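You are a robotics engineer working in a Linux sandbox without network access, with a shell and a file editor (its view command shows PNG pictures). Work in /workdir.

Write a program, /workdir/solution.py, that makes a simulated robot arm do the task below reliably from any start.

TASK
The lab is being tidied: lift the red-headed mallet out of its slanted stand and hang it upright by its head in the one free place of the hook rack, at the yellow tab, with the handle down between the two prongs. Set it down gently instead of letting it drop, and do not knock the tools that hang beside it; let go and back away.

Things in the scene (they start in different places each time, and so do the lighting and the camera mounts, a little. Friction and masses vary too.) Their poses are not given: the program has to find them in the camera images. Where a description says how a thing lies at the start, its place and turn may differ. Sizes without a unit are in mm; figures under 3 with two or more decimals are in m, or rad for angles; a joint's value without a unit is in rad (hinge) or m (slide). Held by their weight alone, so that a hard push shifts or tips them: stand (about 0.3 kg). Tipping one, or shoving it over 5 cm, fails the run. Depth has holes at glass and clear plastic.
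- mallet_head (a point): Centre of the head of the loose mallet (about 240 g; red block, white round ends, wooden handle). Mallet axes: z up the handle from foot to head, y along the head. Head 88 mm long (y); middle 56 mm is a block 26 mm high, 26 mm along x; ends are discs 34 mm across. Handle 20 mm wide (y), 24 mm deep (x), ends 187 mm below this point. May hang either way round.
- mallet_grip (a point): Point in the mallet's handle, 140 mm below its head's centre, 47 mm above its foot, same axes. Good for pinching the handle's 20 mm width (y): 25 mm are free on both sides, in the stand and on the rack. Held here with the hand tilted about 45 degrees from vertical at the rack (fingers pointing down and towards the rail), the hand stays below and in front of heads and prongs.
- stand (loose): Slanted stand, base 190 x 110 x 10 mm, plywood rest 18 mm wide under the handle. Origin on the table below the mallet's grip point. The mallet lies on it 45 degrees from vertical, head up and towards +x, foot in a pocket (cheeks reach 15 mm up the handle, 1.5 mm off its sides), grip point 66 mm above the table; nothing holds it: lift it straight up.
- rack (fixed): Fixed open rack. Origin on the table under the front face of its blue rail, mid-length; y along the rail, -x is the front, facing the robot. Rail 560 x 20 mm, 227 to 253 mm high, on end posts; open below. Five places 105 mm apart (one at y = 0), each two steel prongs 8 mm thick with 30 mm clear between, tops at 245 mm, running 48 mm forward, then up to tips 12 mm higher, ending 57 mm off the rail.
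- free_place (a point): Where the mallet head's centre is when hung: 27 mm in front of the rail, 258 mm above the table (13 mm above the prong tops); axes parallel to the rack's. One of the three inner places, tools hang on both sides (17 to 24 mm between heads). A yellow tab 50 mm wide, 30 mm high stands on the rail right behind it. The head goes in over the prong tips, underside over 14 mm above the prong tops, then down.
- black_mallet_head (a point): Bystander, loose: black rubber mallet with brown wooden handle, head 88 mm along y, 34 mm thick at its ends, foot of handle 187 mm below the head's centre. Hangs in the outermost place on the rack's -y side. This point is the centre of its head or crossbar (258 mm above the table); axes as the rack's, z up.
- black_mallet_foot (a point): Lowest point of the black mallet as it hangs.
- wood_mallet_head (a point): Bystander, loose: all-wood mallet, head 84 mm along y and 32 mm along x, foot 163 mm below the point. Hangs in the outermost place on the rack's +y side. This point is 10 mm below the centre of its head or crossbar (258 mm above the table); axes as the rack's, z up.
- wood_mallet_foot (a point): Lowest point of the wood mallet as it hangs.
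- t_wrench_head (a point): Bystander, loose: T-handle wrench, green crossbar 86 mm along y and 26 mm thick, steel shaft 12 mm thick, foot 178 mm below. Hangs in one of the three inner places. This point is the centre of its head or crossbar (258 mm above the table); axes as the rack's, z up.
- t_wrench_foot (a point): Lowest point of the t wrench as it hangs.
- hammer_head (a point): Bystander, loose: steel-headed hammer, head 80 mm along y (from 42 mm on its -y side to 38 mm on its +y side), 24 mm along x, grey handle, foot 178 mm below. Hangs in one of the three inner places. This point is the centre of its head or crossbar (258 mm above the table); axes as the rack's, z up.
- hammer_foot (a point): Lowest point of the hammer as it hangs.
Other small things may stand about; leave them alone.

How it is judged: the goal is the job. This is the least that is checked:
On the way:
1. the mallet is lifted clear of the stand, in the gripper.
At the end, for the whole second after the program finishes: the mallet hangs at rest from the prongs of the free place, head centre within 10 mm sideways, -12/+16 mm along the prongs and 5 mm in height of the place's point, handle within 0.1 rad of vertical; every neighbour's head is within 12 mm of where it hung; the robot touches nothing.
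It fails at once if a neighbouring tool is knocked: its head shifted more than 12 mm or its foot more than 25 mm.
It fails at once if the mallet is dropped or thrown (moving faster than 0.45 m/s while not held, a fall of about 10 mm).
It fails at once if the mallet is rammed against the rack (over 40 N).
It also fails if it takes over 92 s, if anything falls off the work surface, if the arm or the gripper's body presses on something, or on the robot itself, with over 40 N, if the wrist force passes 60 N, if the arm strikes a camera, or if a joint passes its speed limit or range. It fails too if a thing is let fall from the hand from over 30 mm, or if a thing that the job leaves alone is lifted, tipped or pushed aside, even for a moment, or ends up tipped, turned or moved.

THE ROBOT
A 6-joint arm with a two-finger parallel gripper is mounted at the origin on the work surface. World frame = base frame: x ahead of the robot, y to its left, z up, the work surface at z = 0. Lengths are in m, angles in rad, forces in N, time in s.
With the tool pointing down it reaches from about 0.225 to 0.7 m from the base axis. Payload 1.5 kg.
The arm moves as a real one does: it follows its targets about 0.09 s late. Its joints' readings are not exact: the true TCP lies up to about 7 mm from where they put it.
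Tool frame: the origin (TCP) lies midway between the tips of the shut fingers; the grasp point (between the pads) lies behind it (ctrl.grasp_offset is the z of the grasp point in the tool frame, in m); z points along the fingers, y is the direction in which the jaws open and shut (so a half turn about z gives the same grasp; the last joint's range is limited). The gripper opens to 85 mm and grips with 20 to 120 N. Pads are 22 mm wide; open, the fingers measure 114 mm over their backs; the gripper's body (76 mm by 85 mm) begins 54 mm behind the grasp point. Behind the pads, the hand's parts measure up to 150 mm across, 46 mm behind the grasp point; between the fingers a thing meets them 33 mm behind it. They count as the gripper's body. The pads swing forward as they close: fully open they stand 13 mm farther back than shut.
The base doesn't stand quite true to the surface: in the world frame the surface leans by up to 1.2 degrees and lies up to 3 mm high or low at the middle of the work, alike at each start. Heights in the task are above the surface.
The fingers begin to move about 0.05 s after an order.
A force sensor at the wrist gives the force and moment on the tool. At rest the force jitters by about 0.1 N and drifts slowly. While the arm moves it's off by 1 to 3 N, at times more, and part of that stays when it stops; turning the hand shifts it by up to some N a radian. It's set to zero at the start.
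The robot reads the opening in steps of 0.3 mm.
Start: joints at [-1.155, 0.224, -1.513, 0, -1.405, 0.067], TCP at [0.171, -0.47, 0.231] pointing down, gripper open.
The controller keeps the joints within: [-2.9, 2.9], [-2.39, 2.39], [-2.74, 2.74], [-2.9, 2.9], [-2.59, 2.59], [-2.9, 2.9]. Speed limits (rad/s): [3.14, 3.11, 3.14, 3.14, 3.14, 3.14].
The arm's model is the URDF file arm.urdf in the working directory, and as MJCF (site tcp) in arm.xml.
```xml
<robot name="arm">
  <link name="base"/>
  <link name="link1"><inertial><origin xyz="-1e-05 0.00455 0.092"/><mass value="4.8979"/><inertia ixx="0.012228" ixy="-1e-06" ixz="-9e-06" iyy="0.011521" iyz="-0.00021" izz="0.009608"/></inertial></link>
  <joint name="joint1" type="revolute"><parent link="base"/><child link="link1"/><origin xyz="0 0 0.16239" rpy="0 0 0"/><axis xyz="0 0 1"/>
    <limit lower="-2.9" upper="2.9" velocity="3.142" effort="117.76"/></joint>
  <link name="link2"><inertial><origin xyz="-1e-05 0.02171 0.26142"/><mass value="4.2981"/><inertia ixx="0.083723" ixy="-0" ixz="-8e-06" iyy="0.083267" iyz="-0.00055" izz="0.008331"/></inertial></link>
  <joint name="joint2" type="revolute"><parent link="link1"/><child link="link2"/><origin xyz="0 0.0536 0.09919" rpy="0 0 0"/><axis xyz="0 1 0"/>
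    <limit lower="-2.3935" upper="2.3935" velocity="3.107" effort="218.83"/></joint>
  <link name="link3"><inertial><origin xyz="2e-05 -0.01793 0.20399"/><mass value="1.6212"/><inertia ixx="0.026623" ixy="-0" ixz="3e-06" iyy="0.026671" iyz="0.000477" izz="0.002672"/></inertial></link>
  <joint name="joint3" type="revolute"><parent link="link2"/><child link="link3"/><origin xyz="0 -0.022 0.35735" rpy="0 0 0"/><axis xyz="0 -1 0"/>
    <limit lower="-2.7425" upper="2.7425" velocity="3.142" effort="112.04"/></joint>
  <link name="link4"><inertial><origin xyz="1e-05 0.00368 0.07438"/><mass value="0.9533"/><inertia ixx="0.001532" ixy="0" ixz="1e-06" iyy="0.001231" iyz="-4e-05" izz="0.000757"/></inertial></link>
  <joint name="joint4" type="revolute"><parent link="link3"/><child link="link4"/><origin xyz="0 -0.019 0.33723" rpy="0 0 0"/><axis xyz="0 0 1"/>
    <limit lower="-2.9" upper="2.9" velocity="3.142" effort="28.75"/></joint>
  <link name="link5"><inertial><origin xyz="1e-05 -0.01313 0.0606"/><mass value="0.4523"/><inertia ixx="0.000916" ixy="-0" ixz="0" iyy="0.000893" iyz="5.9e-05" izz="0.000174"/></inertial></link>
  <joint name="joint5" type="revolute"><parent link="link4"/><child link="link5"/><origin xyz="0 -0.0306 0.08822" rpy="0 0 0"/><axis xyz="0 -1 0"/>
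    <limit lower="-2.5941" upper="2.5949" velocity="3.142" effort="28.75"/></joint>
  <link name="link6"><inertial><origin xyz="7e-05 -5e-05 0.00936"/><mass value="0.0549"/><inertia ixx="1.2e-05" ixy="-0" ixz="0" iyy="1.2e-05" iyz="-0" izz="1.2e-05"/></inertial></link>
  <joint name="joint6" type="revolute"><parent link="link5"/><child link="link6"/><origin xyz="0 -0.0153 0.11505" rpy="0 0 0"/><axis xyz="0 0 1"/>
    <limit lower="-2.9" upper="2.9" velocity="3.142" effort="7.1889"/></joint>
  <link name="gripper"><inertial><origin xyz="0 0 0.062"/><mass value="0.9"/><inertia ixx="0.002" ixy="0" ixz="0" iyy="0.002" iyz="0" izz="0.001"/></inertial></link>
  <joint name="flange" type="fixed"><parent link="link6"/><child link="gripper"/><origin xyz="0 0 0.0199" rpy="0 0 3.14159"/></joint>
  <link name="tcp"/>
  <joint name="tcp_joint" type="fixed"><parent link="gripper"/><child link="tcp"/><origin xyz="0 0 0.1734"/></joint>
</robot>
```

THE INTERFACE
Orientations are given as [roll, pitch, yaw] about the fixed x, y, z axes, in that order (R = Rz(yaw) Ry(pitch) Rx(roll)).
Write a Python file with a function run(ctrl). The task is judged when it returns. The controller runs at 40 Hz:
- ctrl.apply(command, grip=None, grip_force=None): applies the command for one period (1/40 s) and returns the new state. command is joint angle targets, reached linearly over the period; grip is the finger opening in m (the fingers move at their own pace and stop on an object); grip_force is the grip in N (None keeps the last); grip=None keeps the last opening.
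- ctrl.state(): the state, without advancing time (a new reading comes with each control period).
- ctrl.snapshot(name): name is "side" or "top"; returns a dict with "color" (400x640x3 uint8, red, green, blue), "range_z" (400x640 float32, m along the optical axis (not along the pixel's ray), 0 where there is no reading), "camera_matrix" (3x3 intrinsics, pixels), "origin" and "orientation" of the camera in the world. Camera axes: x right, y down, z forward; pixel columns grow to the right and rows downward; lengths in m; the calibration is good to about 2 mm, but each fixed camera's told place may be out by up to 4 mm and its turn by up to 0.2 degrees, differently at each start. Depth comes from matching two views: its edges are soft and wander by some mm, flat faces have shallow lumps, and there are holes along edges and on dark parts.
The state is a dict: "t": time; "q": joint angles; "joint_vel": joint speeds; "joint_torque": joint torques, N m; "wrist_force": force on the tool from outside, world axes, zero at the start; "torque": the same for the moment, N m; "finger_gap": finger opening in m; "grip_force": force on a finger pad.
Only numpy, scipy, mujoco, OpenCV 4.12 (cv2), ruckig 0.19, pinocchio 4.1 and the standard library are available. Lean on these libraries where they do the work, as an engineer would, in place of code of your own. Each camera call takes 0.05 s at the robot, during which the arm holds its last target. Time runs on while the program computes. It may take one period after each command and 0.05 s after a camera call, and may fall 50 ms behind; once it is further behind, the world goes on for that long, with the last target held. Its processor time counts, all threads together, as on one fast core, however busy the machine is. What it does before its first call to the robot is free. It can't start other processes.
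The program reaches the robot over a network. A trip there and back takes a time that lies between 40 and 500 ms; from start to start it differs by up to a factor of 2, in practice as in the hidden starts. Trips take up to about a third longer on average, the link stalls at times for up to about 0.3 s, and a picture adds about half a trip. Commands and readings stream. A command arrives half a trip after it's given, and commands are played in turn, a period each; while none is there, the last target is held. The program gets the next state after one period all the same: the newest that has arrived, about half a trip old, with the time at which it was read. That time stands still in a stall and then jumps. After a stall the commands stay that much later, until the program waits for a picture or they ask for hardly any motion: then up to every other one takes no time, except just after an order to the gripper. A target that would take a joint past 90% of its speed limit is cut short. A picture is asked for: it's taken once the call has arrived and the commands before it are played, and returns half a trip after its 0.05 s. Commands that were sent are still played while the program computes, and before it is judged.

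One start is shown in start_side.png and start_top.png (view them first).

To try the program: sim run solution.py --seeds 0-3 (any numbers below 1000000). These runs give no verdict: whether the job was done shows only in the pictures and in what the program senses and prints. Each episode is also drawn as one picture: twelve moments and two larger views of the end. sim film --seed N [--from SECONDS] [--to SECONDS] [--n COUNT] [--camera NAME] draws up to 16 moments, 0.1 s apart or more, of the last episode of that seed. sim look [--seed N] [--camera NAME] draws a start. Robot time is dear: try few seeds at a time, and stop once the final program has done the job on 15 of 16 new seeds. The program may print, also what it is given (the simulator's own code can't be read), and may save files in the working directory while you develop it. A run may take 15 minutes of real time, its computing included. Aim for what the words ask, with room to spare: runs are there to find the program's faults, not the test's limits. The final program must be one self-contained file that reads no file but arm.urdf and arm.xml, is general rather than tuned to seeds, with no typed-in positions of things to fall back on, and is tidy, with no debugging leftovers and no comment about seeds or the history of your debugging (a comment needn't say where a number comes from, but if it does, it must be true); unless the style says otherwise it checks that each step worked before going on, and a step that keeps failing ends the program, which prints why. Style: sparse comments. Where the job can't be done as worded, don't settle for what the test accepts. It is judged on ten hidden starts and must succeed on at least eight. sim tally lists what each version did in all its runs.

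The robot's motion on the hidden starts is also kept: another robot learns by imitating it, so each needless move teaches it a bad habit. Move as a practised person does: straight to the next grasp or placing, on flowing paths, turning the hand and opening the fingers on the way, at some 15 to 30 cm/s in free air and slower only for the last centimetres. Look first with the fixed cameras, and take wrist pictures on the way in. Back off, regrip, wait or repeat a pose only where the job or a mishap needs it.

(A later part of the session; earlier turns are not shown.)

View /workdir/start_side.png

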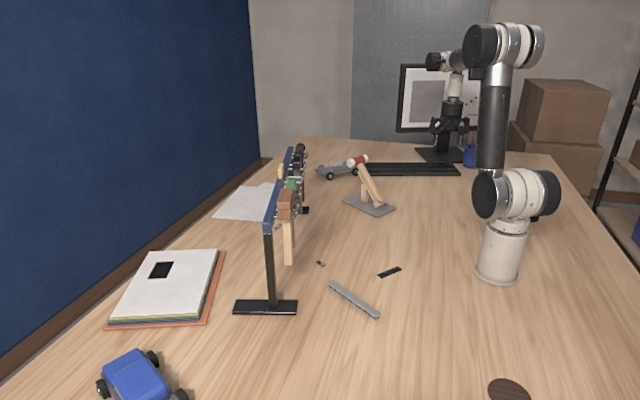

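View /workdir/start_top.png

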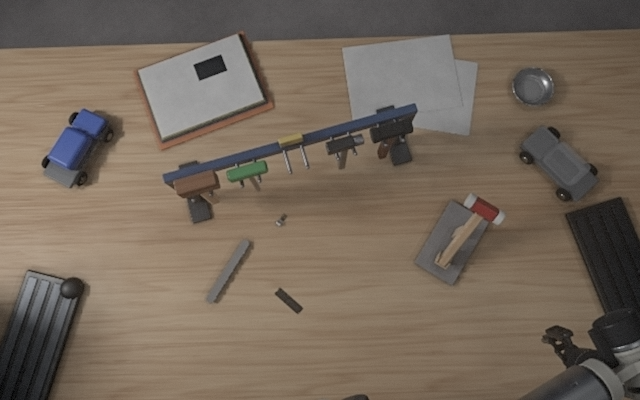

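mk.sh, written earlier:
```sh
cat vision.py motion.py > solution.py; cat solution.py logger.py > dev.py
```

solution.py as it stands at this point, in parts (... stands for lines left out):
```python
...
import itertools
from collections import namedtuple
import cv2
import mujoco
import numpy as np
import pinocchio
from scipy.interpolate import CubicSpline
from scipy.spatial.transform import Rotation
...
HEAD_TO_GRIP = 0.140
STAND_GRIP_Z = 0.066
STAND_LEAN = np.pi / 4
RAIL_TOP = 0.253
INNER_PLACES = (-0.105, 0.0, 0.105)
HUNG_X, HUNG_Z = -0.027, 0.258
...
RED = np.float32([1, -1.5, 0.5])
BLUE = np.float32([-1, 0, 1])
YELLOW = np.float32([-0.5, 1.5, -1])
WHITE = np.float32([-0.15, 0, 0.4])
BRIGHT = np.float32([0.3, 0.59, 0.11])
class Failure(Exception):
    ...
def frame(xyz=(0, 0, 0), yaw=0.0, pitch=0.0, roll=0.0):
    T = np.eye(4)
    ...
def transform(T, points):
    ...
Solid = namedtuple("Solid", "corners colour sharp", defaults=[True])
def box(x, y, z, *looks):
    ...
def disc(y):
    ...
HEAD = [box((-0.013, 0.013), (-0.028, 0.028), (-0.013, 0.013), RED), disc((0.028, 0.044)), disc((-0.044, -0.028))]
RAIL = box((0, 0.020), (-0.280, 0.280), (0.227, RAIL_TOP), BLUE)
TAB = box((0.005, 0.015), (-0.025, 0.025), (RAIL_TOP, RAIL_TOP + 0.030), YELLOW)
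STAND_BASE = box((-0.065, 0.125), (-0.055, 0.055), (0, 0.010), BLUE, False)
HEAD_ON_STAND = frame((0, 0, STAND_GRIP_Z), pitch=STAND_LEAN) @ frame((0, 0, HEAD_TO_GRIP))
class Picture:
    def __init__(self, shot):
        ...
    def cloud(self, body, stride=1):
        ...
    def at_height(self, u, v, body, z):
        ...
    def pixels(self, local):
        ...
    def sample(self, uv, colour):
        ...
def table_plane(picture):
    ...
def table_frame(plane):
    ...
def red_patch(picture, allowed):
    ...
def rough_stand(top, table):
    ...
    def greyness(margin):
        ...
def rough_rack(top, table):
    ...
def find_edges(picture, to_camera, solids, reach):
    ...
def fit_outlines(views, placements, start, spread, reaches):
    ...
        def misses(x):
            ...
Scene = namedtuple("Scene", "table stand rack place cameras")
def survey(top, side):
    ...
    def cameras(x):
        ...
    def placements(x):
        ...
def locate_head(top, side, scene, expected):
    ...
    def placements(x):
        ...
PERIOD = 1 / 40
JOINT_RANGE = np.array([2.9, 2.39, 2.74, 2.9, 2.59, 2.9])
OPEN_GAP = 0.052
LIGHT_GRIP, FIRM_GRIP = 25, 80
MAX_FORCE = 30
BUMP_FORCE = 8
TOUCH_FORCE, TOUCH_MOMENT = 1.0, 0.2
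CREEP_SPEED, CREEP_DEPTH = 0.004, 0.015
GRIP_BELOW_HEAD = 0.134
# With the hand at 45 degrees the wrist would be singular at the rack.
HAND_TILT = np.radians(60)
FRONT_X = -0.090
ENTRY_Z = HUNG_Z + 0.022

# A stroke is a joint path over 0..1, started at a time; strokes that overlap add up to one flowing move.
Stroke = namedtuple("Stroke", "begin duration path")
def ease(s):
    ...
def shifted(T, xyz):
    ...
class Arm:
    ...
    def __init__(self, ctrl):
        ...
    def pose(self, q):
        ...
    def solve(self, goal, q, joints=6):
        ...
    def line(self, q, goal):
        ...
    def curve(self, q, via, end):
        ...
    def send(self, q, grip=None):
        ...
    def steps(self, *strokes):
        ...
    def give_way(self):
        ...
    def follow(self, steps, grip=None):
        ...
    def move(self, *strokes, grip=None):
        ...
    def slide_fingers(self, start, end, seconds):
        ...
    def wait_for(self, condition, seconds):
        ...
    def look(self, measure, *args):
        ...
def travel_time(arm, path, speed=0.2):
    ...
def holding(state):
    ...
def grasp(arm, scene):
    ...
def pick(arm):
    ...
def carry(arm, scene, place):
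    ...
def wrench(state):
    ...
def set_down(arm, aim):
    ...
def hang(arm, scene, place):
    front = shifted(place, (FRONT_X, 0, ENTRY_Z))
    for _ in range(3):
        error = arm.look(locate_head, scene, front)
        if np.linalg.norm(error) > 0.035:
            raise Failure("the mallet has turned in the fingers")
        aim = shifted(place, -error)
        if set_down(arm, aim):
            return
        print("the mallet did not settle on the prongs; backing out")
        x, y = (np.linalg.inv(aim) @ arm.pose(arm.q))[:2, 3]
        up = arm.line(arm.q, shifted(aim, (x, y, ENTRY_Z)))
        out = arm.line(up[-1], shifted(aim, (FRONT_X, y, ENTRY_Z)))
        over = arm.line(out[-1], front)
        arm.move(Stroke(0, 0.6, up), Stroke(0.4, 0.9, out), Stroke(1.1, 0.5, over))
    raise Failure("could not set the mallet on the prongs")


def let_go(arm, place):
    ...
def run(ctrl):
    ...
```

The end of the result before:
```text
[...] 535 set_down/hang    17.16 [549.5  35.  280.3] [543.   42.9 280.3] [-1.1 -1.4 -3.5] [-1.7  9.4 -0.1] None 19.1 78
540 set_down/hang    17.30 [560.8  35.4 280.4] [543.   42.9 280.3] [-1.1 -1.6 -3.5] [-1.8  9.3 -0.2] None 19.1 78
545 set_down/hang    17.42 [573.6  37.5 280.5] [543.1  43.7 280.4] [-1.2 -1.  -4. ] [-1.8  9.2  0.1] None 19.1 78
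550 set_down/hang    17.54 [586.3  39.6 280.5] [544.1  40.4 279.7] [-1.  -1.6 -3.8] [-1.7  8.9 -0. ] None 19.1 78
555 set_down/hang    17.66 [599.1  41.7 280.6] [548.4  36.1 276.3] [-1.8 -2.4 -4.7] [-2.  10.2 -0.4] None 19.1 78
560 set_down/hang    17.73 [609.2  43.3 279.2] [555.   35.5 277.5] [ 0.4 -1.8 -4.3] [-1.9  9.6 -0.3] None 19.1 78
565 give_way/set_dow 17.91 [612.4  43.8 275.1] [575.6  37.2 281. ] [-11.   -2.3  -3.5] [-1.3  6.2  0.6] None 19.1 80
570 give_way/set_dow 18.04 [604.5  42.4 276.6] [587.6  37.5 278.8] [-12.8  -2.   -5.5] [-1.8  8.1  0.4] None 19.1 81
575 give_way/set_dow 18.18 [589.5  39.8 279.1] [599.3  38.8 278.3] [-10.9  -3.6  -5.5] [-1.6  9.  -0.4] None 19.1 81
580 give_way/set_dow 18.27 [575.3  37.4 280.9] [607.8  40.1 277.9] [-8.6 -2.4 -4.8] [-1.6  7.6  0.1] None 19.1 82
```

```bash
cd /workdir; sed -i 's/norm(error) > 0.035/norm(error) > 0.025/; s/# With the hand at 45 degrees the wrist would be singular at the rack./# Tilt from vertical at the rack; at 45 degrees the wrist would be all but singular there./' motion.py; sh mk.sh; cat solution.py
```

```bash
cd /workdir; sim run solution.py --seeds 200-207 | grep -v printed
```

```text
"""Hang the red-headed mallet in the free place of the hook rack."""
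import itertools
from collections import namedtuple

import cv2
import mujoco
import numpy as np
import pinocchio
from scipy.interpolate import CubicSpline
from scipy.spatial.transform import Rotation

cv2.setNumThreads(1)

# Sizes of the things, in m.
HEAD_TO_GRIP = 0.140
STAND_GRIP_Z = 0.066
STAND_LEAN = np.pi / 4
RAIL_TOP = 0.253
INNER_PLACES = (-0.105, 0.0, 0.105)
HUNG_X, HUNG_Z = -0.027, 0.258

# RGB weights under which each colour stands out from the table.
RED = np.float32([1, -1.5, 0.5])
BLUE = np.float32([-1, 0, 1])
YELLOW = np.float32([-0.5, 1.5, -1])
WHITE = np.float32([-0.15, 0, 0.4])
BRIGHT = np.float32([0.3, 0.59, 0.11])


class Failure(Exception):
    pass


def frame(xyz=(0, 0, 0), yaw=0.0, pitch=0.0, roll=0.0):
    T = np.eye(4)
    T[:3, :3] = pinocchio.rpy.rpyToMatrix(float(roll), float(pitch), float(yaw))
    T[:3, 3] = xyz
    return T


def transform(T, points):
    return np.asarray(points) @ T[:3, :3].T + T[:3, 3]


# ---------------------------------------------------------------- vision

# A convex part of a body; sharp says that its outline also shows in brightness.
Solid = namedtuple("Solid", "corners colour sharp", defaults=[True])


def box(x, y, z, *looks):
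    return Solid(np.array(list(itertools.product(x, y, z))), *looks)


def disc(y):
    turn = np.linspace(0, 2 * np.pi, 16, endpoint=False)
    return Solid(np.array([(0.017 * np.cos(a), b, 0.017 * np.sin(a)) for a in turn for b in y]), WHITE)


HEAD = [box((-0.013, 0.013), (-0.028, 0.028), (-0.013, 0.013), RED), disc((0.028, 0.044)), disc((-0.044, -0.028))]
RAIL = box((0, 0.020), (-0.280, 0.280), (0.227, RAIL_TOP), BLUE)
TAB = box((0.005, 0.015), (-0.025, 0.025), (RAIL_TOP, RAIL_TOP + 0.030), YELLOW)
STAND_BASE = box((-0.065, 0.125), (-0.055, 0.055), (0, 0.010), BLUE, False)
HEAD_ON_STAND = frame((0, 0, STAND_GRIP_Z), pitch=STAND_LEAN) @ frame((0, 0, HEAD_TO_GRIP))


class Picture:
    def __init__(self, shot):
        self.rgb = shot["color"].astype(np.float32)
        self.depth = shot["range_z"].astype(np.float32)
        self.K = shot["camera_matrix"]
        self.pose = frame(shot["origin"], *shot["orientation"][::-1])

    def cloud(self, body, stride=1):
        """The pixels' points in a body's frame; holes in the depth fall on the camera itself."""
        z = self.depth[::stride, ::stride]
        v, u = np.indices(z.shape, np.float32) * stride
        T = np.linalg.inv(body) @ self.pose
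        T[:3, :3] = T[:3, :3] @ np.linalg.inv(self.K)
        return cv2.transform(cv2.merge([u * z, v * z, z]), T[:3])

    def at_height(self, u, v, body, z):
        """Where the pixels' rays reach height z, in a body's frame."""
        T = np.linalg.inv(body) @ self.pose
        rays = np.c_[u, v, np.ones(len(u))] @ (T[:3, :3] @ np.linalg.inv(self.K)).T
        return T[:3, 3] + rays * ((z - T[2, 3]) / rays[:, 2:])

    def pixels(self, local):
        return local[:, :2] / local[:, 2:] * np.diag(self.K)[:2] + self.K[:2, 2]

    def sample(self, uv, colour):
        uv = uv.astype(np.float32)
        return cv2.remap(self.rgb, uv, None, cv2.INTER_LINEAR, borderMode=cv2.BORDER_REPLICATE) @ colour


def table_plane(picture):
    """Height at the origin and the two slopes of the work surface."""
    p = picture.cloud(np.eye(4), 5).reshape(-1, 3)
    p = p[(abs(p[:, 2]) < 0.03) & (np.hypot(p[:, 0], p[:, 1]) < 0.7) & (p[:, 0] > 0.1)]
    if len(p) < 200:
        raise Failure("the work surface is not in view")
    A, keep = np.c_[np.ones(len(p)), p[:, :2]], np.ones(len(p), bool)
    for _ in range(6):
        plane = np.linalg.lstsq(A[keep], p[keep, 2], rcond=None)[0]
        error = p[:, 2] - A @ plane
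        keep = abs(error) < 2.5 * error[keep].std()
    return plane


def table_frame(plane):
    return frame((0, 0, plane[0]), pitch=-plane[1], roll=plane[2])


def red_patch(picture, allowed):
    """Pixels (u, v) of the reddest patch that reaches into the allowed part of the picture."""
    red = picture.rgb @ RED / (picture.rgb.sum(2) + 20)
    _, peak, _, (u, v) = cv2.minMaxLoc(cv2.blur(red, (7, 7)), allowed.astype(np.uint8))
    if peak < 0.05:
        raise Failure("no red mallet head in view")
    labels = cv2.connectedComponents((cv2.blur(red, (3, 3)) > 0.55 * peak).astype(np.uint8))[1]
    return np.nonzero(labels == labels[v, u])[::-1]


def rough_stand(top, table):
    head_z = HEAD_ON_STAND[2, 3]
    red = red_patch(top, abs(top.cloud(table)[..., 2] - head_z - 0.01) < 0.03)
    head = top.at_height(*red, table, head_z).mean(0)

    # The base is the grey rectangle under the head: try it at every turn.
    yaws = np.radians(np.arange(-180, 180, 1.5))
    low, high = STAND_BASE.corners.min(0), STAND_BASE.corners.max(0)

    def greyness(margin):
        x, y = np.linspace(low[0] - margin, high[0] + margin, 12), np.linspace(low[1] - margin, high[1] + margin, 7)
        rim = np.array([a + 1j * b for a in x for b in y if a in x[[0, -1]] or b in y[[0, -1]]])
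        xy = complex(*head[:2]) + np.outer(np.exp(1j * yaws), rim - HEAD_ON_STAND[0, 3])
        points = np.c_[xy.real.ravel(), xy.imag.ravel(), np.full(xy.size, high[2])]
        uv = top.pixels(transform(np.linalg.inv(top.pose) @ table, points))
        return top.sample(uv.reshape(*xy.shape, 2), BLUE).mean(1)

    yaw = yaws[np.argmax(greyness(-0.007) - greyness(0.007))]
    return np.r_[transform(frame(head, yaw), -HEAD_ON_STAND[:3, 3])[:2], yaw]


def rough_rack(top, table):
    """The rack's x, y and yaw, and the free place's y on it."""
    cloud = top.cloud(table)
    raised = abs(cloud[..., 2] - RAIL_TOP - 0.01) < 0.04
    blue = top.rgb @ BLUE
    labels = cv2.connectedComponents(cv2.dilate(raised.astype(np.uint8), np.ones((9, 9), np.uint8)))[1]
    rack = raised & (labels == np.argmax(np.bincount(labels[raised], np.maximum(blue[raised] - 5, 0), 1)))
    if rack.sum() < 1000:
        raise Failure("no rack in view")

    # Glare can wash out parts of the rail: its bluest parts give its line, and depth its extent.
    v, u = np.nonzero(rack & (blue >= np.percentile(blue[rack], 80)))
    xy = top.at_height(u, v, table, RAIL_TOP)[:, :2]
    line = cv2.fitLine(xy.astype(np.float32) * 1000, cv2.DIST_WELSCH, 8, 0.01, 0.001).ravel().astype(float)
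    centre, back = line[2:] / 1000, np.array([line[1], -line[0]])
    back *= np.sign(back @ centre)
    yaw = np.arctan2(back[1], back[0])
    rail = frame((*(centre - back * 0.008), 0), yaw)
    x, y, _ = transform(np.linalg.inv(rail), cloud[rack]).T
    y = y[abs(x - 0.01) < 0.015]
    if len(y) == 0 or abs(np.ptp(y) - np.ptp(RAIL.corners[:, 1])) > 0.06:
        raise Failure("the rail is not wholly in view")
    middle = (y.min() + y.max()) / 2

    ys = middle + np.arange(-0.16, 0.16, 0.001)
    strip = transform(np.linalg.inv(top.pose) @ table @ rail, TAB.corners.mean(0) + np.outer(ys, (0, 1, 0)))
    yellow = cv2.blur(top.sample(top.pixels(strip)[None], YELLOW), (51, 1))[0]
    tab = ys[np.argmax(yellow)]
    place = min(INNER_PLACES, key=lambda y: abs(tab - middle - y))
    if yellow.max() - np.median(yellow) < 10 or abs(tab - middle - place) > 0.03:
        raise Failure("no yellow tab at an inner place")
    return np.r_[transform(rail, (0, tab - place, 0))[:2], yaw], place


def find_edges(picture, to_camera, solids, reach):
    """Outline points of a body, each with its normal in the picture and the colour edge's place along that normal."""
    local = [transform(to_camera, s.corners) for s in solids]
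    corners = [picture.pixels(p).astype(np.float32) for p in local]
    hulls = [cv2.convexHull(c, returnPoints=False).ravel() for c in corners]
    offsets = np.arange(-reach - 1.5, reach + 1.6, 0.5)
    found = []
    for i, (solid, hull) in enumerate(zip(solids, hulls)):
        after = np.roll(hull, -1)
        sides = corners[i][after] - corners[i][hull]
        lengths = np.linalg.norm(sides, axis=1)
        ends = np.cumsum(lengths)
        s = np.arange(0.5, ends[-1], max(1.5, ends[-1] / 400))
        k = np.searchsorted(ends, s)
        back = ((ends[k] - s) / lengths[k])[:, None]
        points = solid.corners[hull[k]] * back + solid.corners[after[k]] * (1 - back)
        normals = sides[k, ::-1] * (1, -1) / lengths[k, None]
        seen = transform(to_camera, points)
        uv = picture.pixels(seen)

        # Hue is blurred in the pictures: it finds the edge, and brightness then places it.
        across = uv[:, None] + offsets[:, None] * normals[:, None]
        profile = picture.sample(across, solid.colour)
        fall = np.maximum(profile[:, :-4] - profile[:, 4:], 0)
        if reach <= 2 and solid.sharp:
            profile = picture.sample(across, BRIGHT)
            fall = abs(profile[:, 1:-3] - profile[:, 3:-1]) * (fall.max(1, keepdims=True) > 3)
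        peak = 1 + np.argmax(fall[:, 1:-1], axis=1)
        a, b, c = (fall[np.arange(len(s)), peak + d] for d in (-1, 0, 1))
        shift = offsets[2 + peak] + 0.25 * (c - a) / np.maximum(2 * b - a - c, 1e-3)
        good = (b > max(6, 0.2 * np.percentile(b, 75))) & (b >= a) & (b >= c)
        for j in range(len(solids)):
            if j != i:
                behind = np.linalg.norm(seen, axis=1) > np.linalg.norm(local[j].mean(0))
                for n in np.flatnonzero(good & behind):
                    good[n] = cv2.pointPolygonTest(corners[j][hulls[j]], uv[n], True) < 0.3
        found.append((points[good], normals[good], ((uv * normals).sum(1) + shift)[good]))
    return [np.concatenate(part) for part in zip(*found)]


def fit_outlines(views, placements, start, spread, reaches):
    """Adjust parameters until bodies' outlines lie on the colour edges.

    views lists (picture, solids); placements(x) gives the matching body-to-camera transforms.
    start and spread are the parameters' prior. Returns them, and each view's count of matched points.
    """
    x = np.zeros(len(start))
    for reach in reaches:
        edges = [find_edges(pic, T, solids, reach) for (pic, solids), T in zip(views, placements(start + x * spread))]

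        def misses(x):
            return [(pic.pixels(transform(T, points)) * normals).sum(1) - target
                    for (pic, _), T, (points, normals, target) in zip(views, placements(start + x * spread), edges)]

        r0 = np.concatenate(misses(x))
        J = np.column_stack([(np.concatenate(misses(x + 1e-3 * e)) - r0) / 1e-3 for e in np.eye(len(x))])
        # Errors along one outline are correlated, so a long outline counts for less than its length.
        trust = np.concatenate([np.full(len(e[0]), 8 / np.sqrt(len(e[0]) + 1)) for e in edges])
        step = np.zeros(len(x))
        for _ in range(8):
            w = trust / (1 + ((r0 + J @ step) / (0.3 * reach)) ** 2)
            step = -np.linalg.solve(J.T @ (w[:, None] * J) + np.eye(len(x)), J.T @ (w * r0) + x)
        x = x + step
    return start + x * spread, [int((abs(r) < 1).sum()) for r in misses(x)]


Scene = namedtuple("Scene", "table stand rack place cameras")


def survey(top, side):
    """Locate table, stand and rack, and make the two cameras agree about them."""
    pictures = (top, side)
    plane = (table_plane(top) + table_plane(side)) / 2
    stand = rough_stand(top, table_frame(plane))
    rack, place = rough_rack(top, table_frame(plane))
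    tab = TAB._replace(corners=TAB.corners + (0, place, 0))
    views = [(pic, solids) for pic in pictures for solids in (HEAD, [RAIL, tab])] + [(top, [STAND_BASE])]

    def cameras(x):
        return [pic.pose @ frame(c[:3], *c[3:]) for pic, c in zip(pictures, x[9:].reshape(2, 6))]

    def placements(x):
        table = table_frame(x[:3])
        stand, rack = table @ frame((*x[3:5], 0), x[5]), table @ frame((*x[6:8], 0), x[8])
        seen = [np.linalg.inv(camera) for camera in cameras(x)]
        return [view @ body for view in seen for body in (stand @ HEAD_ON_STAND, rack)] + [seen[0] @ stand]

    start = np.r_[plane, stand, rack, np.zeros(12)]
    spread = np.r_[0.004, 0.002, 0.002, [0.02, 0.02, 0.1] * 2, ([0.0025] * 3 + [0.002] * 3) * 2]
    x, matched = fit_outlines(views, placements, start, spread, (6, 5, 4, 2, 1.5, 1.5))
    if min(matched[:2] + matched[-1:]) < 30:
        raise Failure("the stand, mallet or rack does not match its outline")
    return Scene(table_frame(x[:3]), x[3:6], x[6:9], place, cameras(x))


def locate_head(top, side, scene, expected):
    """The head's true position less the expected one, along the expected pose's axes."""
    top.pose, side.pose = scene.cameras
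    views = [(top, HEAD), (side, HEAD)]

    def placements(x):
        return [np.linalg.inv(camera) @ expected @ frame(x[:3], *x[3:]) for camera in scene.cameras]

    red = red_patch(top, np.linalg.norm(top.cloud(expected), axis=2) < 0.04)
    start = np.r_[top.at_height(*red, expected, 0).mean(0), 0, 0, 0]
    x, matched = fit_outlines(views, placements, start, np.r_[[0.008] * 3, 0.03, 0.03, 0.02], (6, 5, 4, 2, 1.5, 1.5))
    if matched[0] < 40 or matched[1] < 15:
        raise Failure("the mallet's head does not match its outline at the rack")
    return x[:3]


# ---------------------------------------------------------------- motion

PERIOD = 1 / 40
JOINT_RANGE = np.array([2.9, 2.39, 2.74, 2.9, 2.59, 2.9])
OPEN_GAP = 0.052
LIGHT_GRIP, FIRM_GRIP = 25, 80
MAX_FORCE = 30
BUMP_FORCE = 8
TOUCH_FORCE, TOUCH_MOMENT = 1.0, 0.2
CREEP_SPEED, CREEP_DEPTH = 0.004, 0.015
GRIP_BELOW_HEAD = 0.134
# Tilt from vertical at the rack; at 45 degrees the wrist would be all but singular there.
HAND_TILT = np.radians(60)
FRONT_X = -0.090
ENTRY_Z = HUNG_Z + 0.022

# A stroke is a joint path over 0..1, started at a time; strokes that overlap add up to one flowing move.
Stroke = namedtuple("Stroke", "begin duration path")


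def ease(s):
    """0 to 1, with a third each of speeding up, cruising and slowing down."""
    s = np.clip(s, 0, 1)
    near = np.minimum(s, 1 - s)
    ramp = np.minimum(near, 1 / 3)
    done = 0.75 * (ramp - np.sin(3 * np.pi * ramp) / (3 * np.pi)) + 1.5 * (near - ramp)
    return np.where(s < 0.5, done, 1 - done)


def shifted(T, xyz):
    return T @ frame(xyz)


class Arm:
    """Moves the mallet's frame, as it is or will be held in the hand."""

    def __init__(self, ctrl):
        self.model = mujoco.MjModel.from_xml_path("arm.xml")
        self.data = mujoco.MjData(self.model)
        self.ctrl = ctrl
        self.grip_force = LIGHT_GRIP
        hand = frame((0, 0, -GRIP_BELOW_HEAD), pitch=-HAND_TILT, roll=np.pi)
        self.held = np.linalg.inv(shifted(hand, (0, 0, -ctrl.grasp_offset)))
        self.state = ctrl.state()
        self.q = np.array(self.state["q"])

    def pose(self, q):
        self.data.qpos[:] = q
        mujoco.mj_kinematics(self.model, self.data)
        T = frame(self.data.site_xpos[0])
        T[:3, :3] = self.data.site_xmat[0].reshape(3, 3)
        return T @ self.held

    def solve(self, goal, q, joints=6):
        """Inverse kinematics; with joints=3 the wrist stays as it is and only the position is met."""
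        q, J = np.array(q, float), np.zeros((6, 6))
        for _ in range(100):
            T = self.pose(q)
            turn = Rotation.from_matrix(goal[:3, :3] @ T[:3, :3].T).as_rotvec()
            error = np.r_[goal[:3, 3] - T[:3, 3], turn][:joints]
            if abs(error).max() < 2e-5:
                if (abs(q) < JOINT_RANGE - 0.01).all():
                    return q
                break
            mujoco.mj_comPos(self.model, self.data)
            mujoco.mj_jac(self.model, self.data, J[:3], J[3:], T[:3, 3].copy(), self.model.site_bodyid[0])
            A = J[:joints, :joints]
            step = np.linalg.solve(A.T @ A + 1e-6 * np.eye(joints), A.T @ error)
            q[:joints] += step / max(1, abs(step).max() / 0.2)
        raise Failure(f"the arm cannot bring the mallet to {goal[:3, 3].round(3)}")

    def line(self, q, goal):
        """Joint path that takes the mallet straight to the goal."""
        start, path = self.pose(q), [q]
        turn = Rotation.from_matrix(goal[:3, :3] @ start[:3, :3].T).as_rotvec()
        for s in np.linspace(0, 1, 9)[1:]:
            T = frame(start[:3, 3] * (1 - s) + goal[:3, 3] * s)
            T[:3, :3] = Rotation.from_rotvec(turn * s).as_matrix() @ start[:3, :3]
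            path.append(self.solve(T, path[-1]))
        return np.array(path)

    def curve(self, q, via, end):
        """Joint path that bends the head's way towards via. The wrist moves in joint space, to pass its singularity."""
        a, b, path = self.pose(q)[:3, 3], self.pose(end)[:3, 3], []
        for s in np.linspace(0, 1, 9):
            point = (1 - s) ** 2 * a + 2 * s * (1 - s) * via + s * s * b
            path.append(self.solve(frame(point), q + s * (end - q), joints=3))
        return np.array(path)

    def send(self, q, grip=None):
        self.q = q
        self.state = self.ctrl.apply(q, grip=grip, grip_force=self.grip_force)

    def steps(self, *strokes):
        t = np.arange(PERIOD, max(s.begin + s.duration for s in strokes) + PERIOD, PERIOD)
        return self.q + sum(
            CubicSpline(np.linspace(0, 1, len(s.path)), s.path - s.path[0])(ease((t - s.begin) / s.duration))
            for s in strokes)

    def give_way(self):
        """Take back the part of the motion that was ordered after the last reading."""
        for q in self.steps(Stroke(0, 0.5, np.array([self.q, self.state["q"]]))):
            self.send(q)

    def follow(self, steps, grip=None):
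        for q in steps:
            self.send(q, grip)
            grip = None
            if np.linalg.norm(self.state["wrist_force"]) > MAX_FORCE:
                self.give_way()
                raise Failure("the hand or the mallet ran into something")

    def move(self, *strokes, grip=None):
        self.follow(self.steps(*strokes), grip)

    def slide_fingers(self, start, end, seconds):
        for gap in np.linspace(start, end, round(seconds / PERIOD) + 1)[1:]:
            self.send(self.q, gap)

    def wait_for(self, condition, seconds):
        for _ in range(round(seconds / PERIOD)):
            if condition(self.state):
                return True
            self.send(self.q)
        return False

    def look(self, measure, *args):
        for tries_left in (2, 1, 0):
            side, top = self.ctrl.snapshot("side"), self.ctrl.snapshot("top")
            self.state = self.ctrl.state()
            try:
                return measure(Picture(top), Picture(side), *args)
            except Failure:
                if not tries_left:
                    raise


def travel_time(arm, path, speed=0.2):
    points = np.array([transform(arm.pose(q), (0, 0, -GRIP_BELOW_HEAD)) for q in path])
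    length = np.linalg.norm(np.diff(points, axis=0), axis=1).sum()
    return max(1.0, length / speed, abs(np.diff(path, axis=0)).sum(0).max() / 0.9)


# ---------------------------------------------------------------- the job

def holding(state):
    return 0.016 < state["finger_gap"] < 0.0235 and state["grip_force"] > 0.5 * LIGHT_GRIP


def grasp(arm, scene):
    stand = scene.table @ frame((*scene.stand[:2], 0), scene.stand[2])
    over = arm.line(arm.q, shifted(stand, (0, 0, 0.13)) @ HEAD_ON_STAND)
    down = arm.line(over[-1], stand @ HEAD_ON_STAND)
    seconds = travel_time(arm, over)
    arm.move(Stroke(0, seconds, over), Stroke(seconds - 0.65, 1.2, down), grip=OPEN_GAP)
    arm.slide_fingers(OPEN_GAP, 0.016, 0.55)
    arm.send(arm.q, 0.0)
    return arm.wait_for(holding, 2.0)


def pick(arm):
    home = arm.q
    for _ in range(3):
        scene = arm.look(survey)
        if grasp(arm, scene):
            return scene
        print("missed the handle; looking again")
        arm.slide_fingers(arm.state["finger_gap"], OPEN_GAP, 0.4)
        up = arm.line(arm.q, frame((0, 0, 0.13)) @ arm.pose(arm.q))
        back = arm.line(up[-1], arm.pose(home))
        arm.move(Stroke(0, 1.2, up), Stroke(0.7, travel_time(arm, back), back))
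    raise Failure("could not grip the mallet's handle")


def carry(arm, scene, place):
    """Lift the mallet out and bring it upright in front of the free place."""
    up = arm.line(arm.q, frame(scene.table[:3, 2] * 0.10) @ arm.pose(arm.q))
    front = shifted(place, (FRONT_X, 0, ENTRY_Z))
    end = arm.solve(front, (np.arctan2(front[1, 3], front[0, 3]), 0.1, -2.3, 0, 0.5, 0))
    via = transform(np.linalg.inv(place), (arm.pose(up[-1])[:3, 3] + front[:3, 3]) / 2)
    via[0] = min(via[0], FRONT_X - 0.04)
    across = arm.curve(up[-1], transform(place, via), end)
    steps = arm.steps(Stroke(0, 1.0, up), Stroke(0.45, travel_time(arm, across), across))
    # The pads swing forward under load, so the grip firms up only once the hand is rising.
    arm.follow(steps[:5])
    arm.grip_force = FIRM_GRIP
    arm.follow([*steps[5:], *[steps[-1]] * 4])
    if not holding(arm.state):
        raise Failure("the mallet slipped out of the fingers")


def wrench(state):
    return np.array([state["wrist_force"], state["torque"]])


def set_down(arm, aim):
    """Go in over the prong tips and sink until the prongs carry the mallet. Returns whether they do."""
    to_aim = np.linalg.inv(aim)
    x = (to_aim @ arm.pose(arm.q))[0, 3]
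    align = arm.line(arm.q, shifted(aim, (x, 0, ENTRY_Z)))
    enter = arm.line(align[-1], shifted(aim, (HUNG_X, 0, ENTRY_Z)))
    lower = arm.line(enter[-1], shifted(aim, (HUNG_X, 0, HUNG_Z + 0.004)))
    creep = arm.line(lower[-1], shifted(aim, (HUNG_X, 0, HUNG_Z + 0.004 - CREEP_DEPTH)))
    steps = arm.steps(Stroke(0, 0.4, align), Stroke(0.1, 1.0, enter), Stroke(0.8, 0.6, lower))
    sink = np.linspace(0, 1, round(CREEP_DEPTH / CREEP_SPEED / PERIOD))
    overlap = 8
    steps = np.pad(steps, ((0, len(sink) - overlap), (0, 0)), "edge")
    steps[-len(sink):] += np.outer(sink, creep[-1] - creep[0])

    free, touches = [wrench(arm.state)], 0
    for q in steps:
        arm.send(q)
        force, moment = (wrench(arm.state) - np.median(free[-20:], axis=0)) @ aim[:3, :3]
        if (to_aim @ arm.pose(arm.state["q"]))[2, 3] > HUNG_Z + 0.007:
            free.append(wrench(arm.state))
        else:
            touches = touches + 1 if force[2] > TOUCH_FORCE and -moment[1] > TOUCH_MOMENT else 0
        if touches == 3:
            return True
        if not touches and np.linalg.norm(force) > BUMP_FORCE:
            arm.give_way()
            break
    return False


def hang(arm, scene, place):
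    front = shifted(place, (FRONT_X, 0, ENTRY_Z))
    for _ in range(3):
        error = arm.look(locate_head, scene, front)
        if np.linalg.norm(error) > 0.025:
            raise Failure("the mallet has turned in the fingers")
        aim = shifted(place, -error)
        if set_down(arm, aim):
            return
        print("the mallet did not settle on the prongs; backing out")
        x, y = (np.linalg.inv(aim) @ arm.pose(arm.q))[:2, 3]
        up = arm.line(arm.q, shifted(aim, (x, y, ENTRY_Z)))
        out = arm.line(up[-1], shifted(aim, (FRONT_X, y, ENTRY_Z)))
        over = arm.line(out[-1], front)
        arm.move(Stroke(0, 0.6, up), Stroke(0.4, 0.9, out), Stroke(1.1, 0.5, over))
    raise Failure("could not set the mallet on the prongs")


def let_go(arm, place):
    arm.slide_fingers(0.018, OPEN_GAP, 0.5)
    if not arm.wait_for(lambda state: state["finger_gap"] > 0.03, 2.0):
        raise Failure("the fingers did not open")
    away = arm.line(arm.q, frame(place[:3, :3] @ (-0.075, 0, 0.035)) @ arm.pose(arm.q))
    arm.move(Stroke(0, 0.9, away))


def run(ctrl):
    try:
        arm = Arm(ctrl)
        scene = pick(arm)
        place = shifted(scene.table @ frame((*scene.rack[:2], 0), scene.rack[2]), (0, scene.place, 0))
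        carry(arm, scene, place)
        hang(arm, scene, place)
        let_go(arm, place)
        off = arm.look(locate_head, scene, shifted(place, (HUNG_X, 0, HUNG_Z)))
        if (abs(off) > (0.012, 0.010, 0.005)).any():
            raise Failure(f"the mallet's head hangs {(off * 1000).round(1)} mm off its place")
        print(f"done: the mallet's head hangs {(off * 1000).round(1)} mm from its place")
    except Failure as why:
        print("stopped:", why)
```

```text
seed 200: ran (14.63 s, 0.08 s of it while the program computed)
  peaks (forces smoothed over 0.04 s; joint_speed as a share of its limit): {'wrist_N': 10.12, 'joint_speed': 0.26}
    done: the mallet's head hangs [1.1 0.5 1.2] mm from its place
seed 201: ran (13.72 s, 0.07 s of it while the program computed)
  peaks (forces smoothed over 0.04 s; joint_speed as a share of its limit): {'wrist_N': 9.96, 'joint_speed': 0.41}
    done: the mallet's head hangs [ 1.  -0.1  0.3] mm from its place
seed 202: ran (13.87 s, 0.08 s of it while the program computed)
  peaks (forces smoothed over 0.04 s; joint_speed as a share of its limit): {'wrist_N': 10.78, 'joint_speed': 0.4}
    done: the mallet's head hangs [1.5 0.5 0.3] mm from its place
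seed 203: ran (14.98 s, 0.08 s of it while the program computed)
  peaks (forces smoothed over 0.04 s; joint_speed as a share of its limit): {'wrist_N': 11.67, 'joint_speed': 0.43}
    done: the mallet's head hangs [0.7 0.9 0.3] mm from its place
seed 204: ran (13.66 s, 0.07 s of it while the program computed)
  peaks (forces smoothed over 0.04 s; joint_speed as a share of its limit): {'wrist_N': 9.68, 'joint_speed': 0.34}
    done: the mallet's head hangs [1.6 0.  0.9] mm from its place
seed 205: ran (14.04 s, 0.07 s of it while the program computed)
  peaks (forces smoothed over 0.04 s; joint_speed as a share of its limit): {'wrist_N': 10.77, 'joint_speed': 0.41}
    done: the mallet's head hangs [1.4 0.  0.7] mm from its place
seed 206: ran (13.51 s, 0.08 s of it while the program computed)
  peaks (forces smoothed over 0.04 s; joint_speed as a share of its limit): {'wrist_N': 10.31, 'joint_speed': 0.32}
    done: the mallet's head hangs [0.5 0.7 0.8] mm from its place
seed 207: ran (13.57 s, 0.07 s of it while the program computed)
  peaks (forces smoothed over 0.04 s; joint_speed as a share of its limit): {'wrist_N': 9.53, 'joint_speed': 0.33}
    done: the mallet's head hangs [0.8 0.5 0.2] mm from its place
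seed 200 drawn, picture: /workdir/pics/film_30_200.png
seed 201 drawn, picture: /workdir/pics/film_30_201.png
seed 202 drawn, picture: /workdir/pics/film_30_202.png
seed 203 drawn, picture: /workdir/pics/film_30_203.png
seed 204 drawn, picture: /workdir/pics/film_30_204.png
seed 205 drawn, picture: /workdir/pics/film_30_205.png
seed 206 drawn, picture: /workdir/pics/film_30_206.png
seed 207 drawn, picture: /workdir/pics/film_30_207.png
8 run
```

```bash
cd /workdir; sim run solution.py --seeds 208-215 | grep -v -e printed -e drawn; python - <<'E'
import cv2,glob,numpy as np
t=[]
for s in range(200,216):
    im=cv2.imread(glob.glob(f'pics/film_*_{s}.png')[0]);t.append(np.hstack([im[780:1060,70:540],im[790:1070,740:970]]))
for k in(0,1): cv2.imwrite(f'e{k}.png',np.vstack([np.hstack(t[8*k+i:8*k+i+2]) for i in range(0,8,2)]))
E
sim tally
```

View /workdir/e0.png

View /workdir/e1.png

```text
seed 208: ran (14.26 s, 0.08 s of it while the program computed)
  peaks (forces smoothed over 0.04 s; joint_speed as a share of its limit): {'wrist_N': 11.27, 'joint_speed': 0.43}
    done: the mallet's head hangs [1.4 0.3 0.5] mm from its place
seed 209: ran (14.47 s, 0.07 s of it while the program computed)
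  peaks (forces smoothed over 0.04 s; joint_speed as a share of its limit): {'wrist_N': 8.51, 'joint_speed': 0.36}
    done: the mallet's head hangs [ 1.2 -0.   1.3] mm from its place
seed 210: ran (13.68 s, 0.08 s of it while the program computed)
  peaks (forces smoothed over 0.04 s; joint_speed as a share of its limit): {'wrist_N': 7.45, 'joint_speed': 0.31}
    done: the mallet's head hangs [ 0.7 -0.5  0.3] mm from its place
seed 211: ran (14.84 s, 0.08 s of it while the program computed)
  peaks (forces smoothed over 0.04 s; joint_speed as a share of its limit): {'wrist_N': 10.17, 'joint_speed': 0.3}
    done: the mallet's head hangs [1.  0.  2.5] mm from its place
seed 212: ran (12.82 s, 0.08 s of it while the program computed)
  peaks (forces smoothed over 0.04 s; joint_speed as a share of its limit): {'wrist_N': 7.2, 'joint_speed': 0.43}
    done: the mallet's head hangs [ 2.1 -0.5 -0.1] mm from its place
seed 213: ran (13.25 s, 0.07 s of it while the program computed)
  peaks (forces smoothed over 0.04 s; joint_speed as a share of its limit): {'wrist_N': 12.26, 'joint_speed': 0.31}
    done: the mallet's head hangs [0.9 0.8 1.1] mm from its place
seed 214: ran (13.43 s, 0.07 s of it while the program computed)
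  peaks (forces smoothed over 0.04 s; joint_speed as a share of its limit): {'wrist_N': 11.03, 'joint_speed': 0.43}
    done: the mallet's head hangs [ 1.3 -0.2  0.7] mm from its place
seed 215: ran (12.77 s, 0.07 s of it while the program computed)
  peaks (forces smoothed over 0.04 s; joint_speed as a share of its limit): {'wrist_N': 9.26, 'joint_speed': 0.39}
    done: the mallet's head hangs [ 0.9 -0.7  1.3] mm from its place
8 run
version 1, grab.py: 2 runs, on seeds 0-1; peak wrist force 0 N, highest fall 0 mm, largest shift of a thing to be left alone 0 mm
version 2, grab.py: 6 runs, on seeds 2-7; peak wrist force 0 N, highest fall 0 mm, largest shift of a thing to be left alone 0 mm
version 3, dev.py: 1 runs, on seeds 1; peak wrist force 19 N, highest fall 0 mm, largest shift of a thing to be left alone 0 mm
version 4, dev.py: 4 runs, on seeds 2-5; peak wrist force 10 N, highest fall 0 mm, largest shift of a thing to be left alone 0 mm
version 5, dev.py: 8 runs, on seeds 100-107; peak wrist force 11 N, highest fall 0 mm, largest shift of a thing to be left alone 0 mm
version 6, inj.py: 1 runs, on seeds 106; peak wrist force 12 N, highest fall 0 mm, largest shift of a thing to be left alone 0 mm
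version 7, solution.py as it stands: 16 runs, on seeds 200-215; peak wrist force 12 N, highest fall 0 mm, largest shift of a thing to be left alone 0 mm
```

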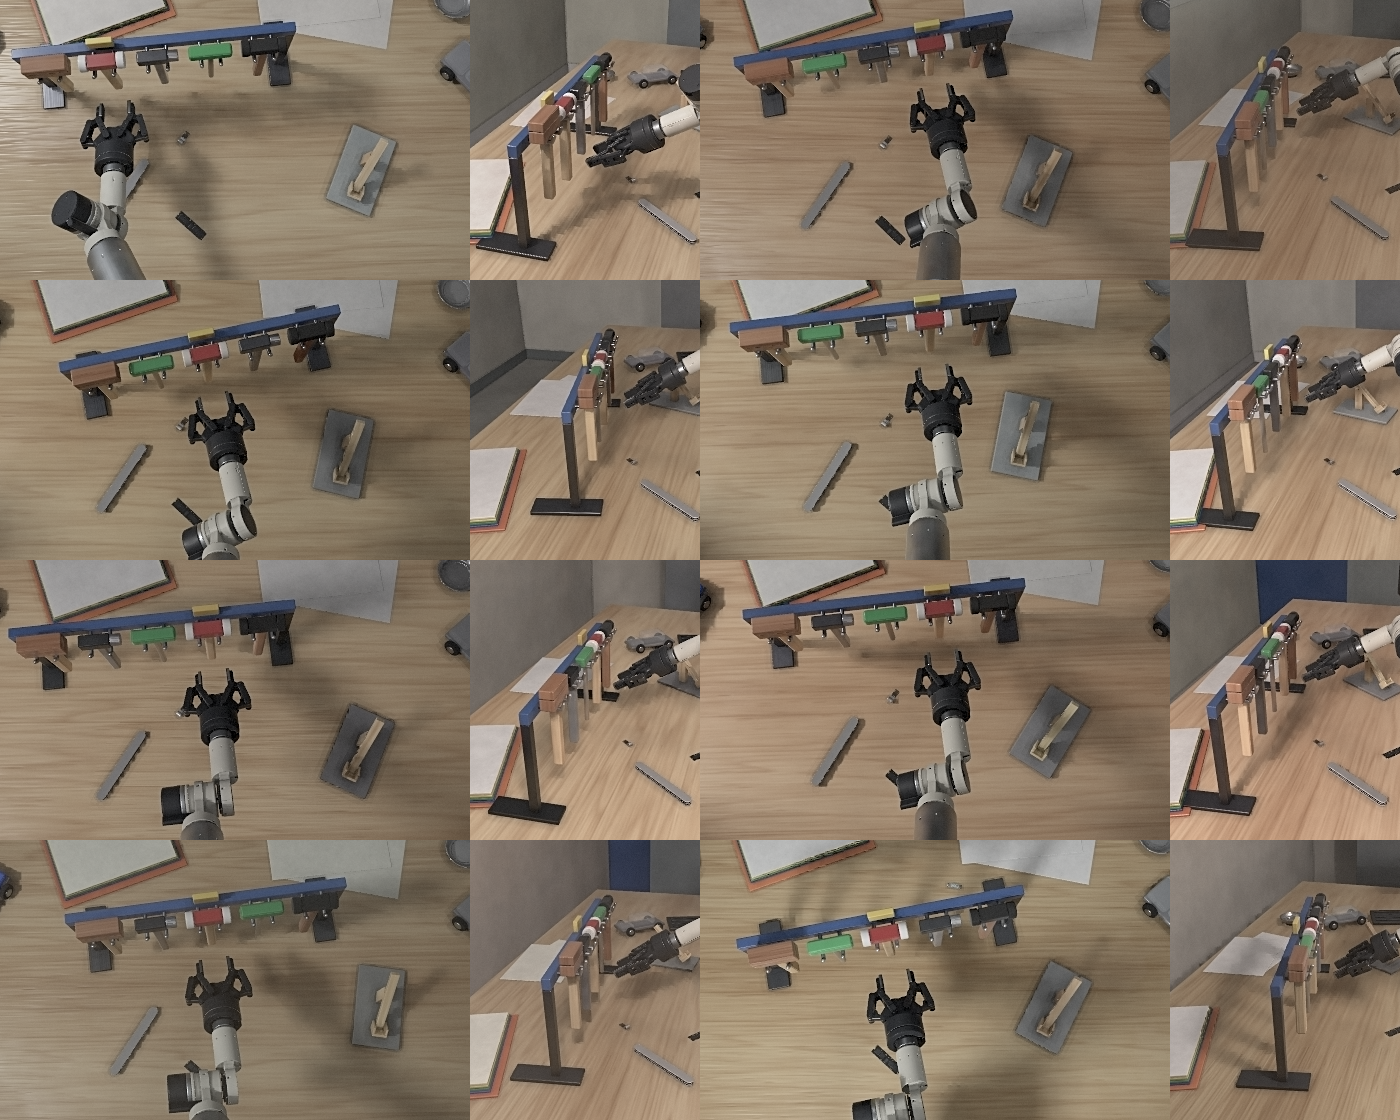

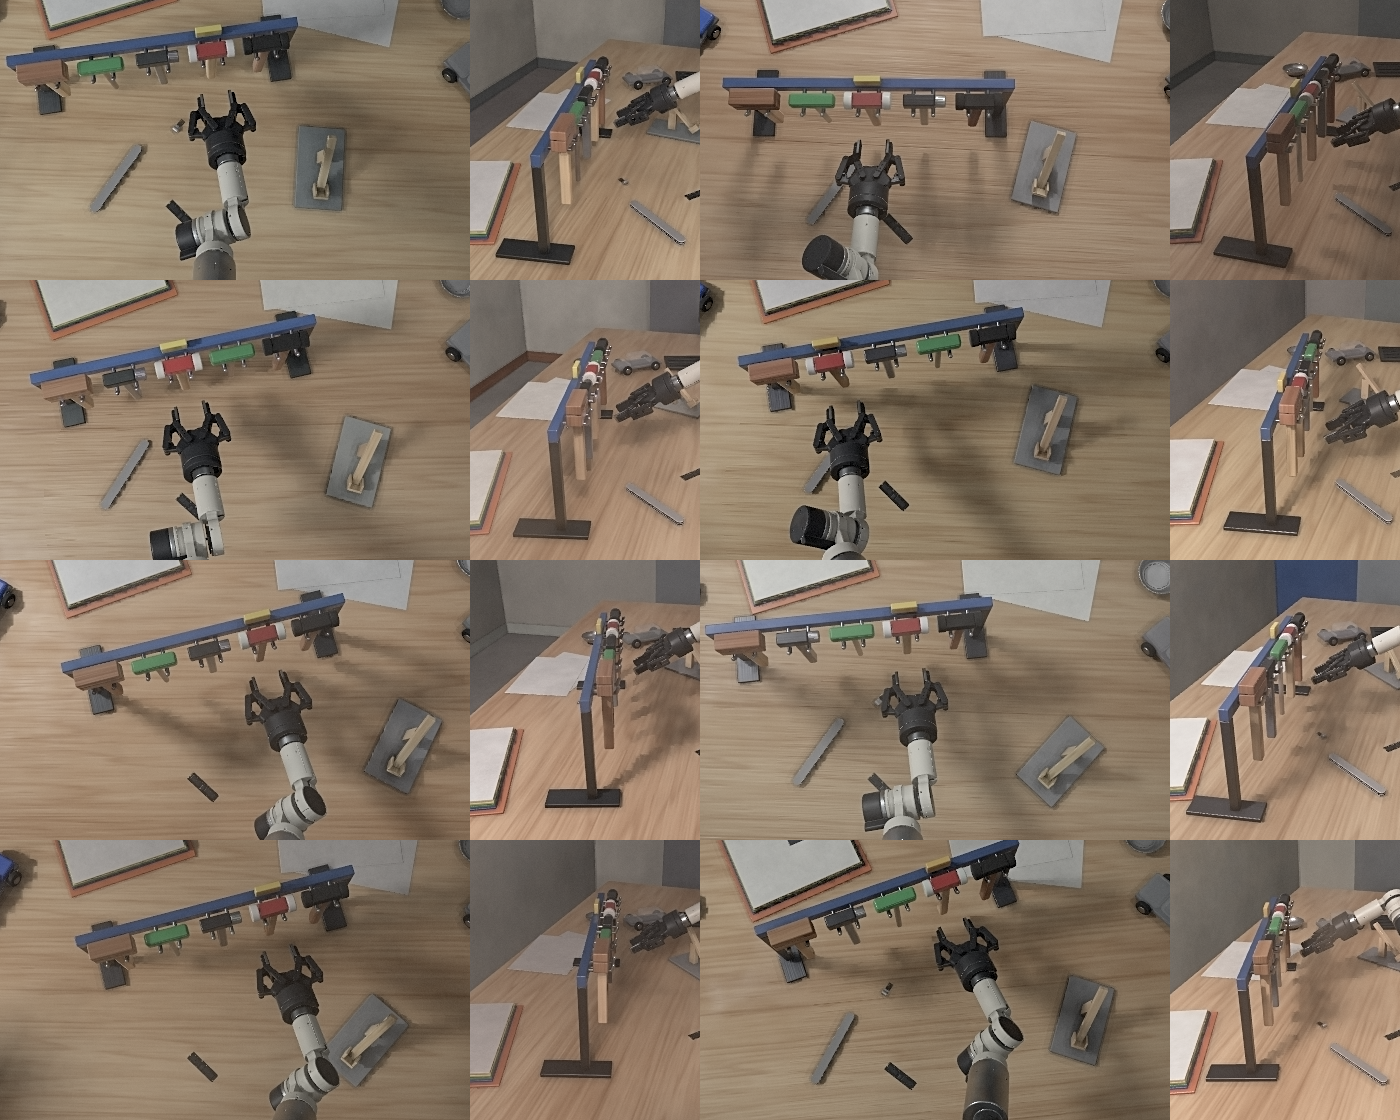

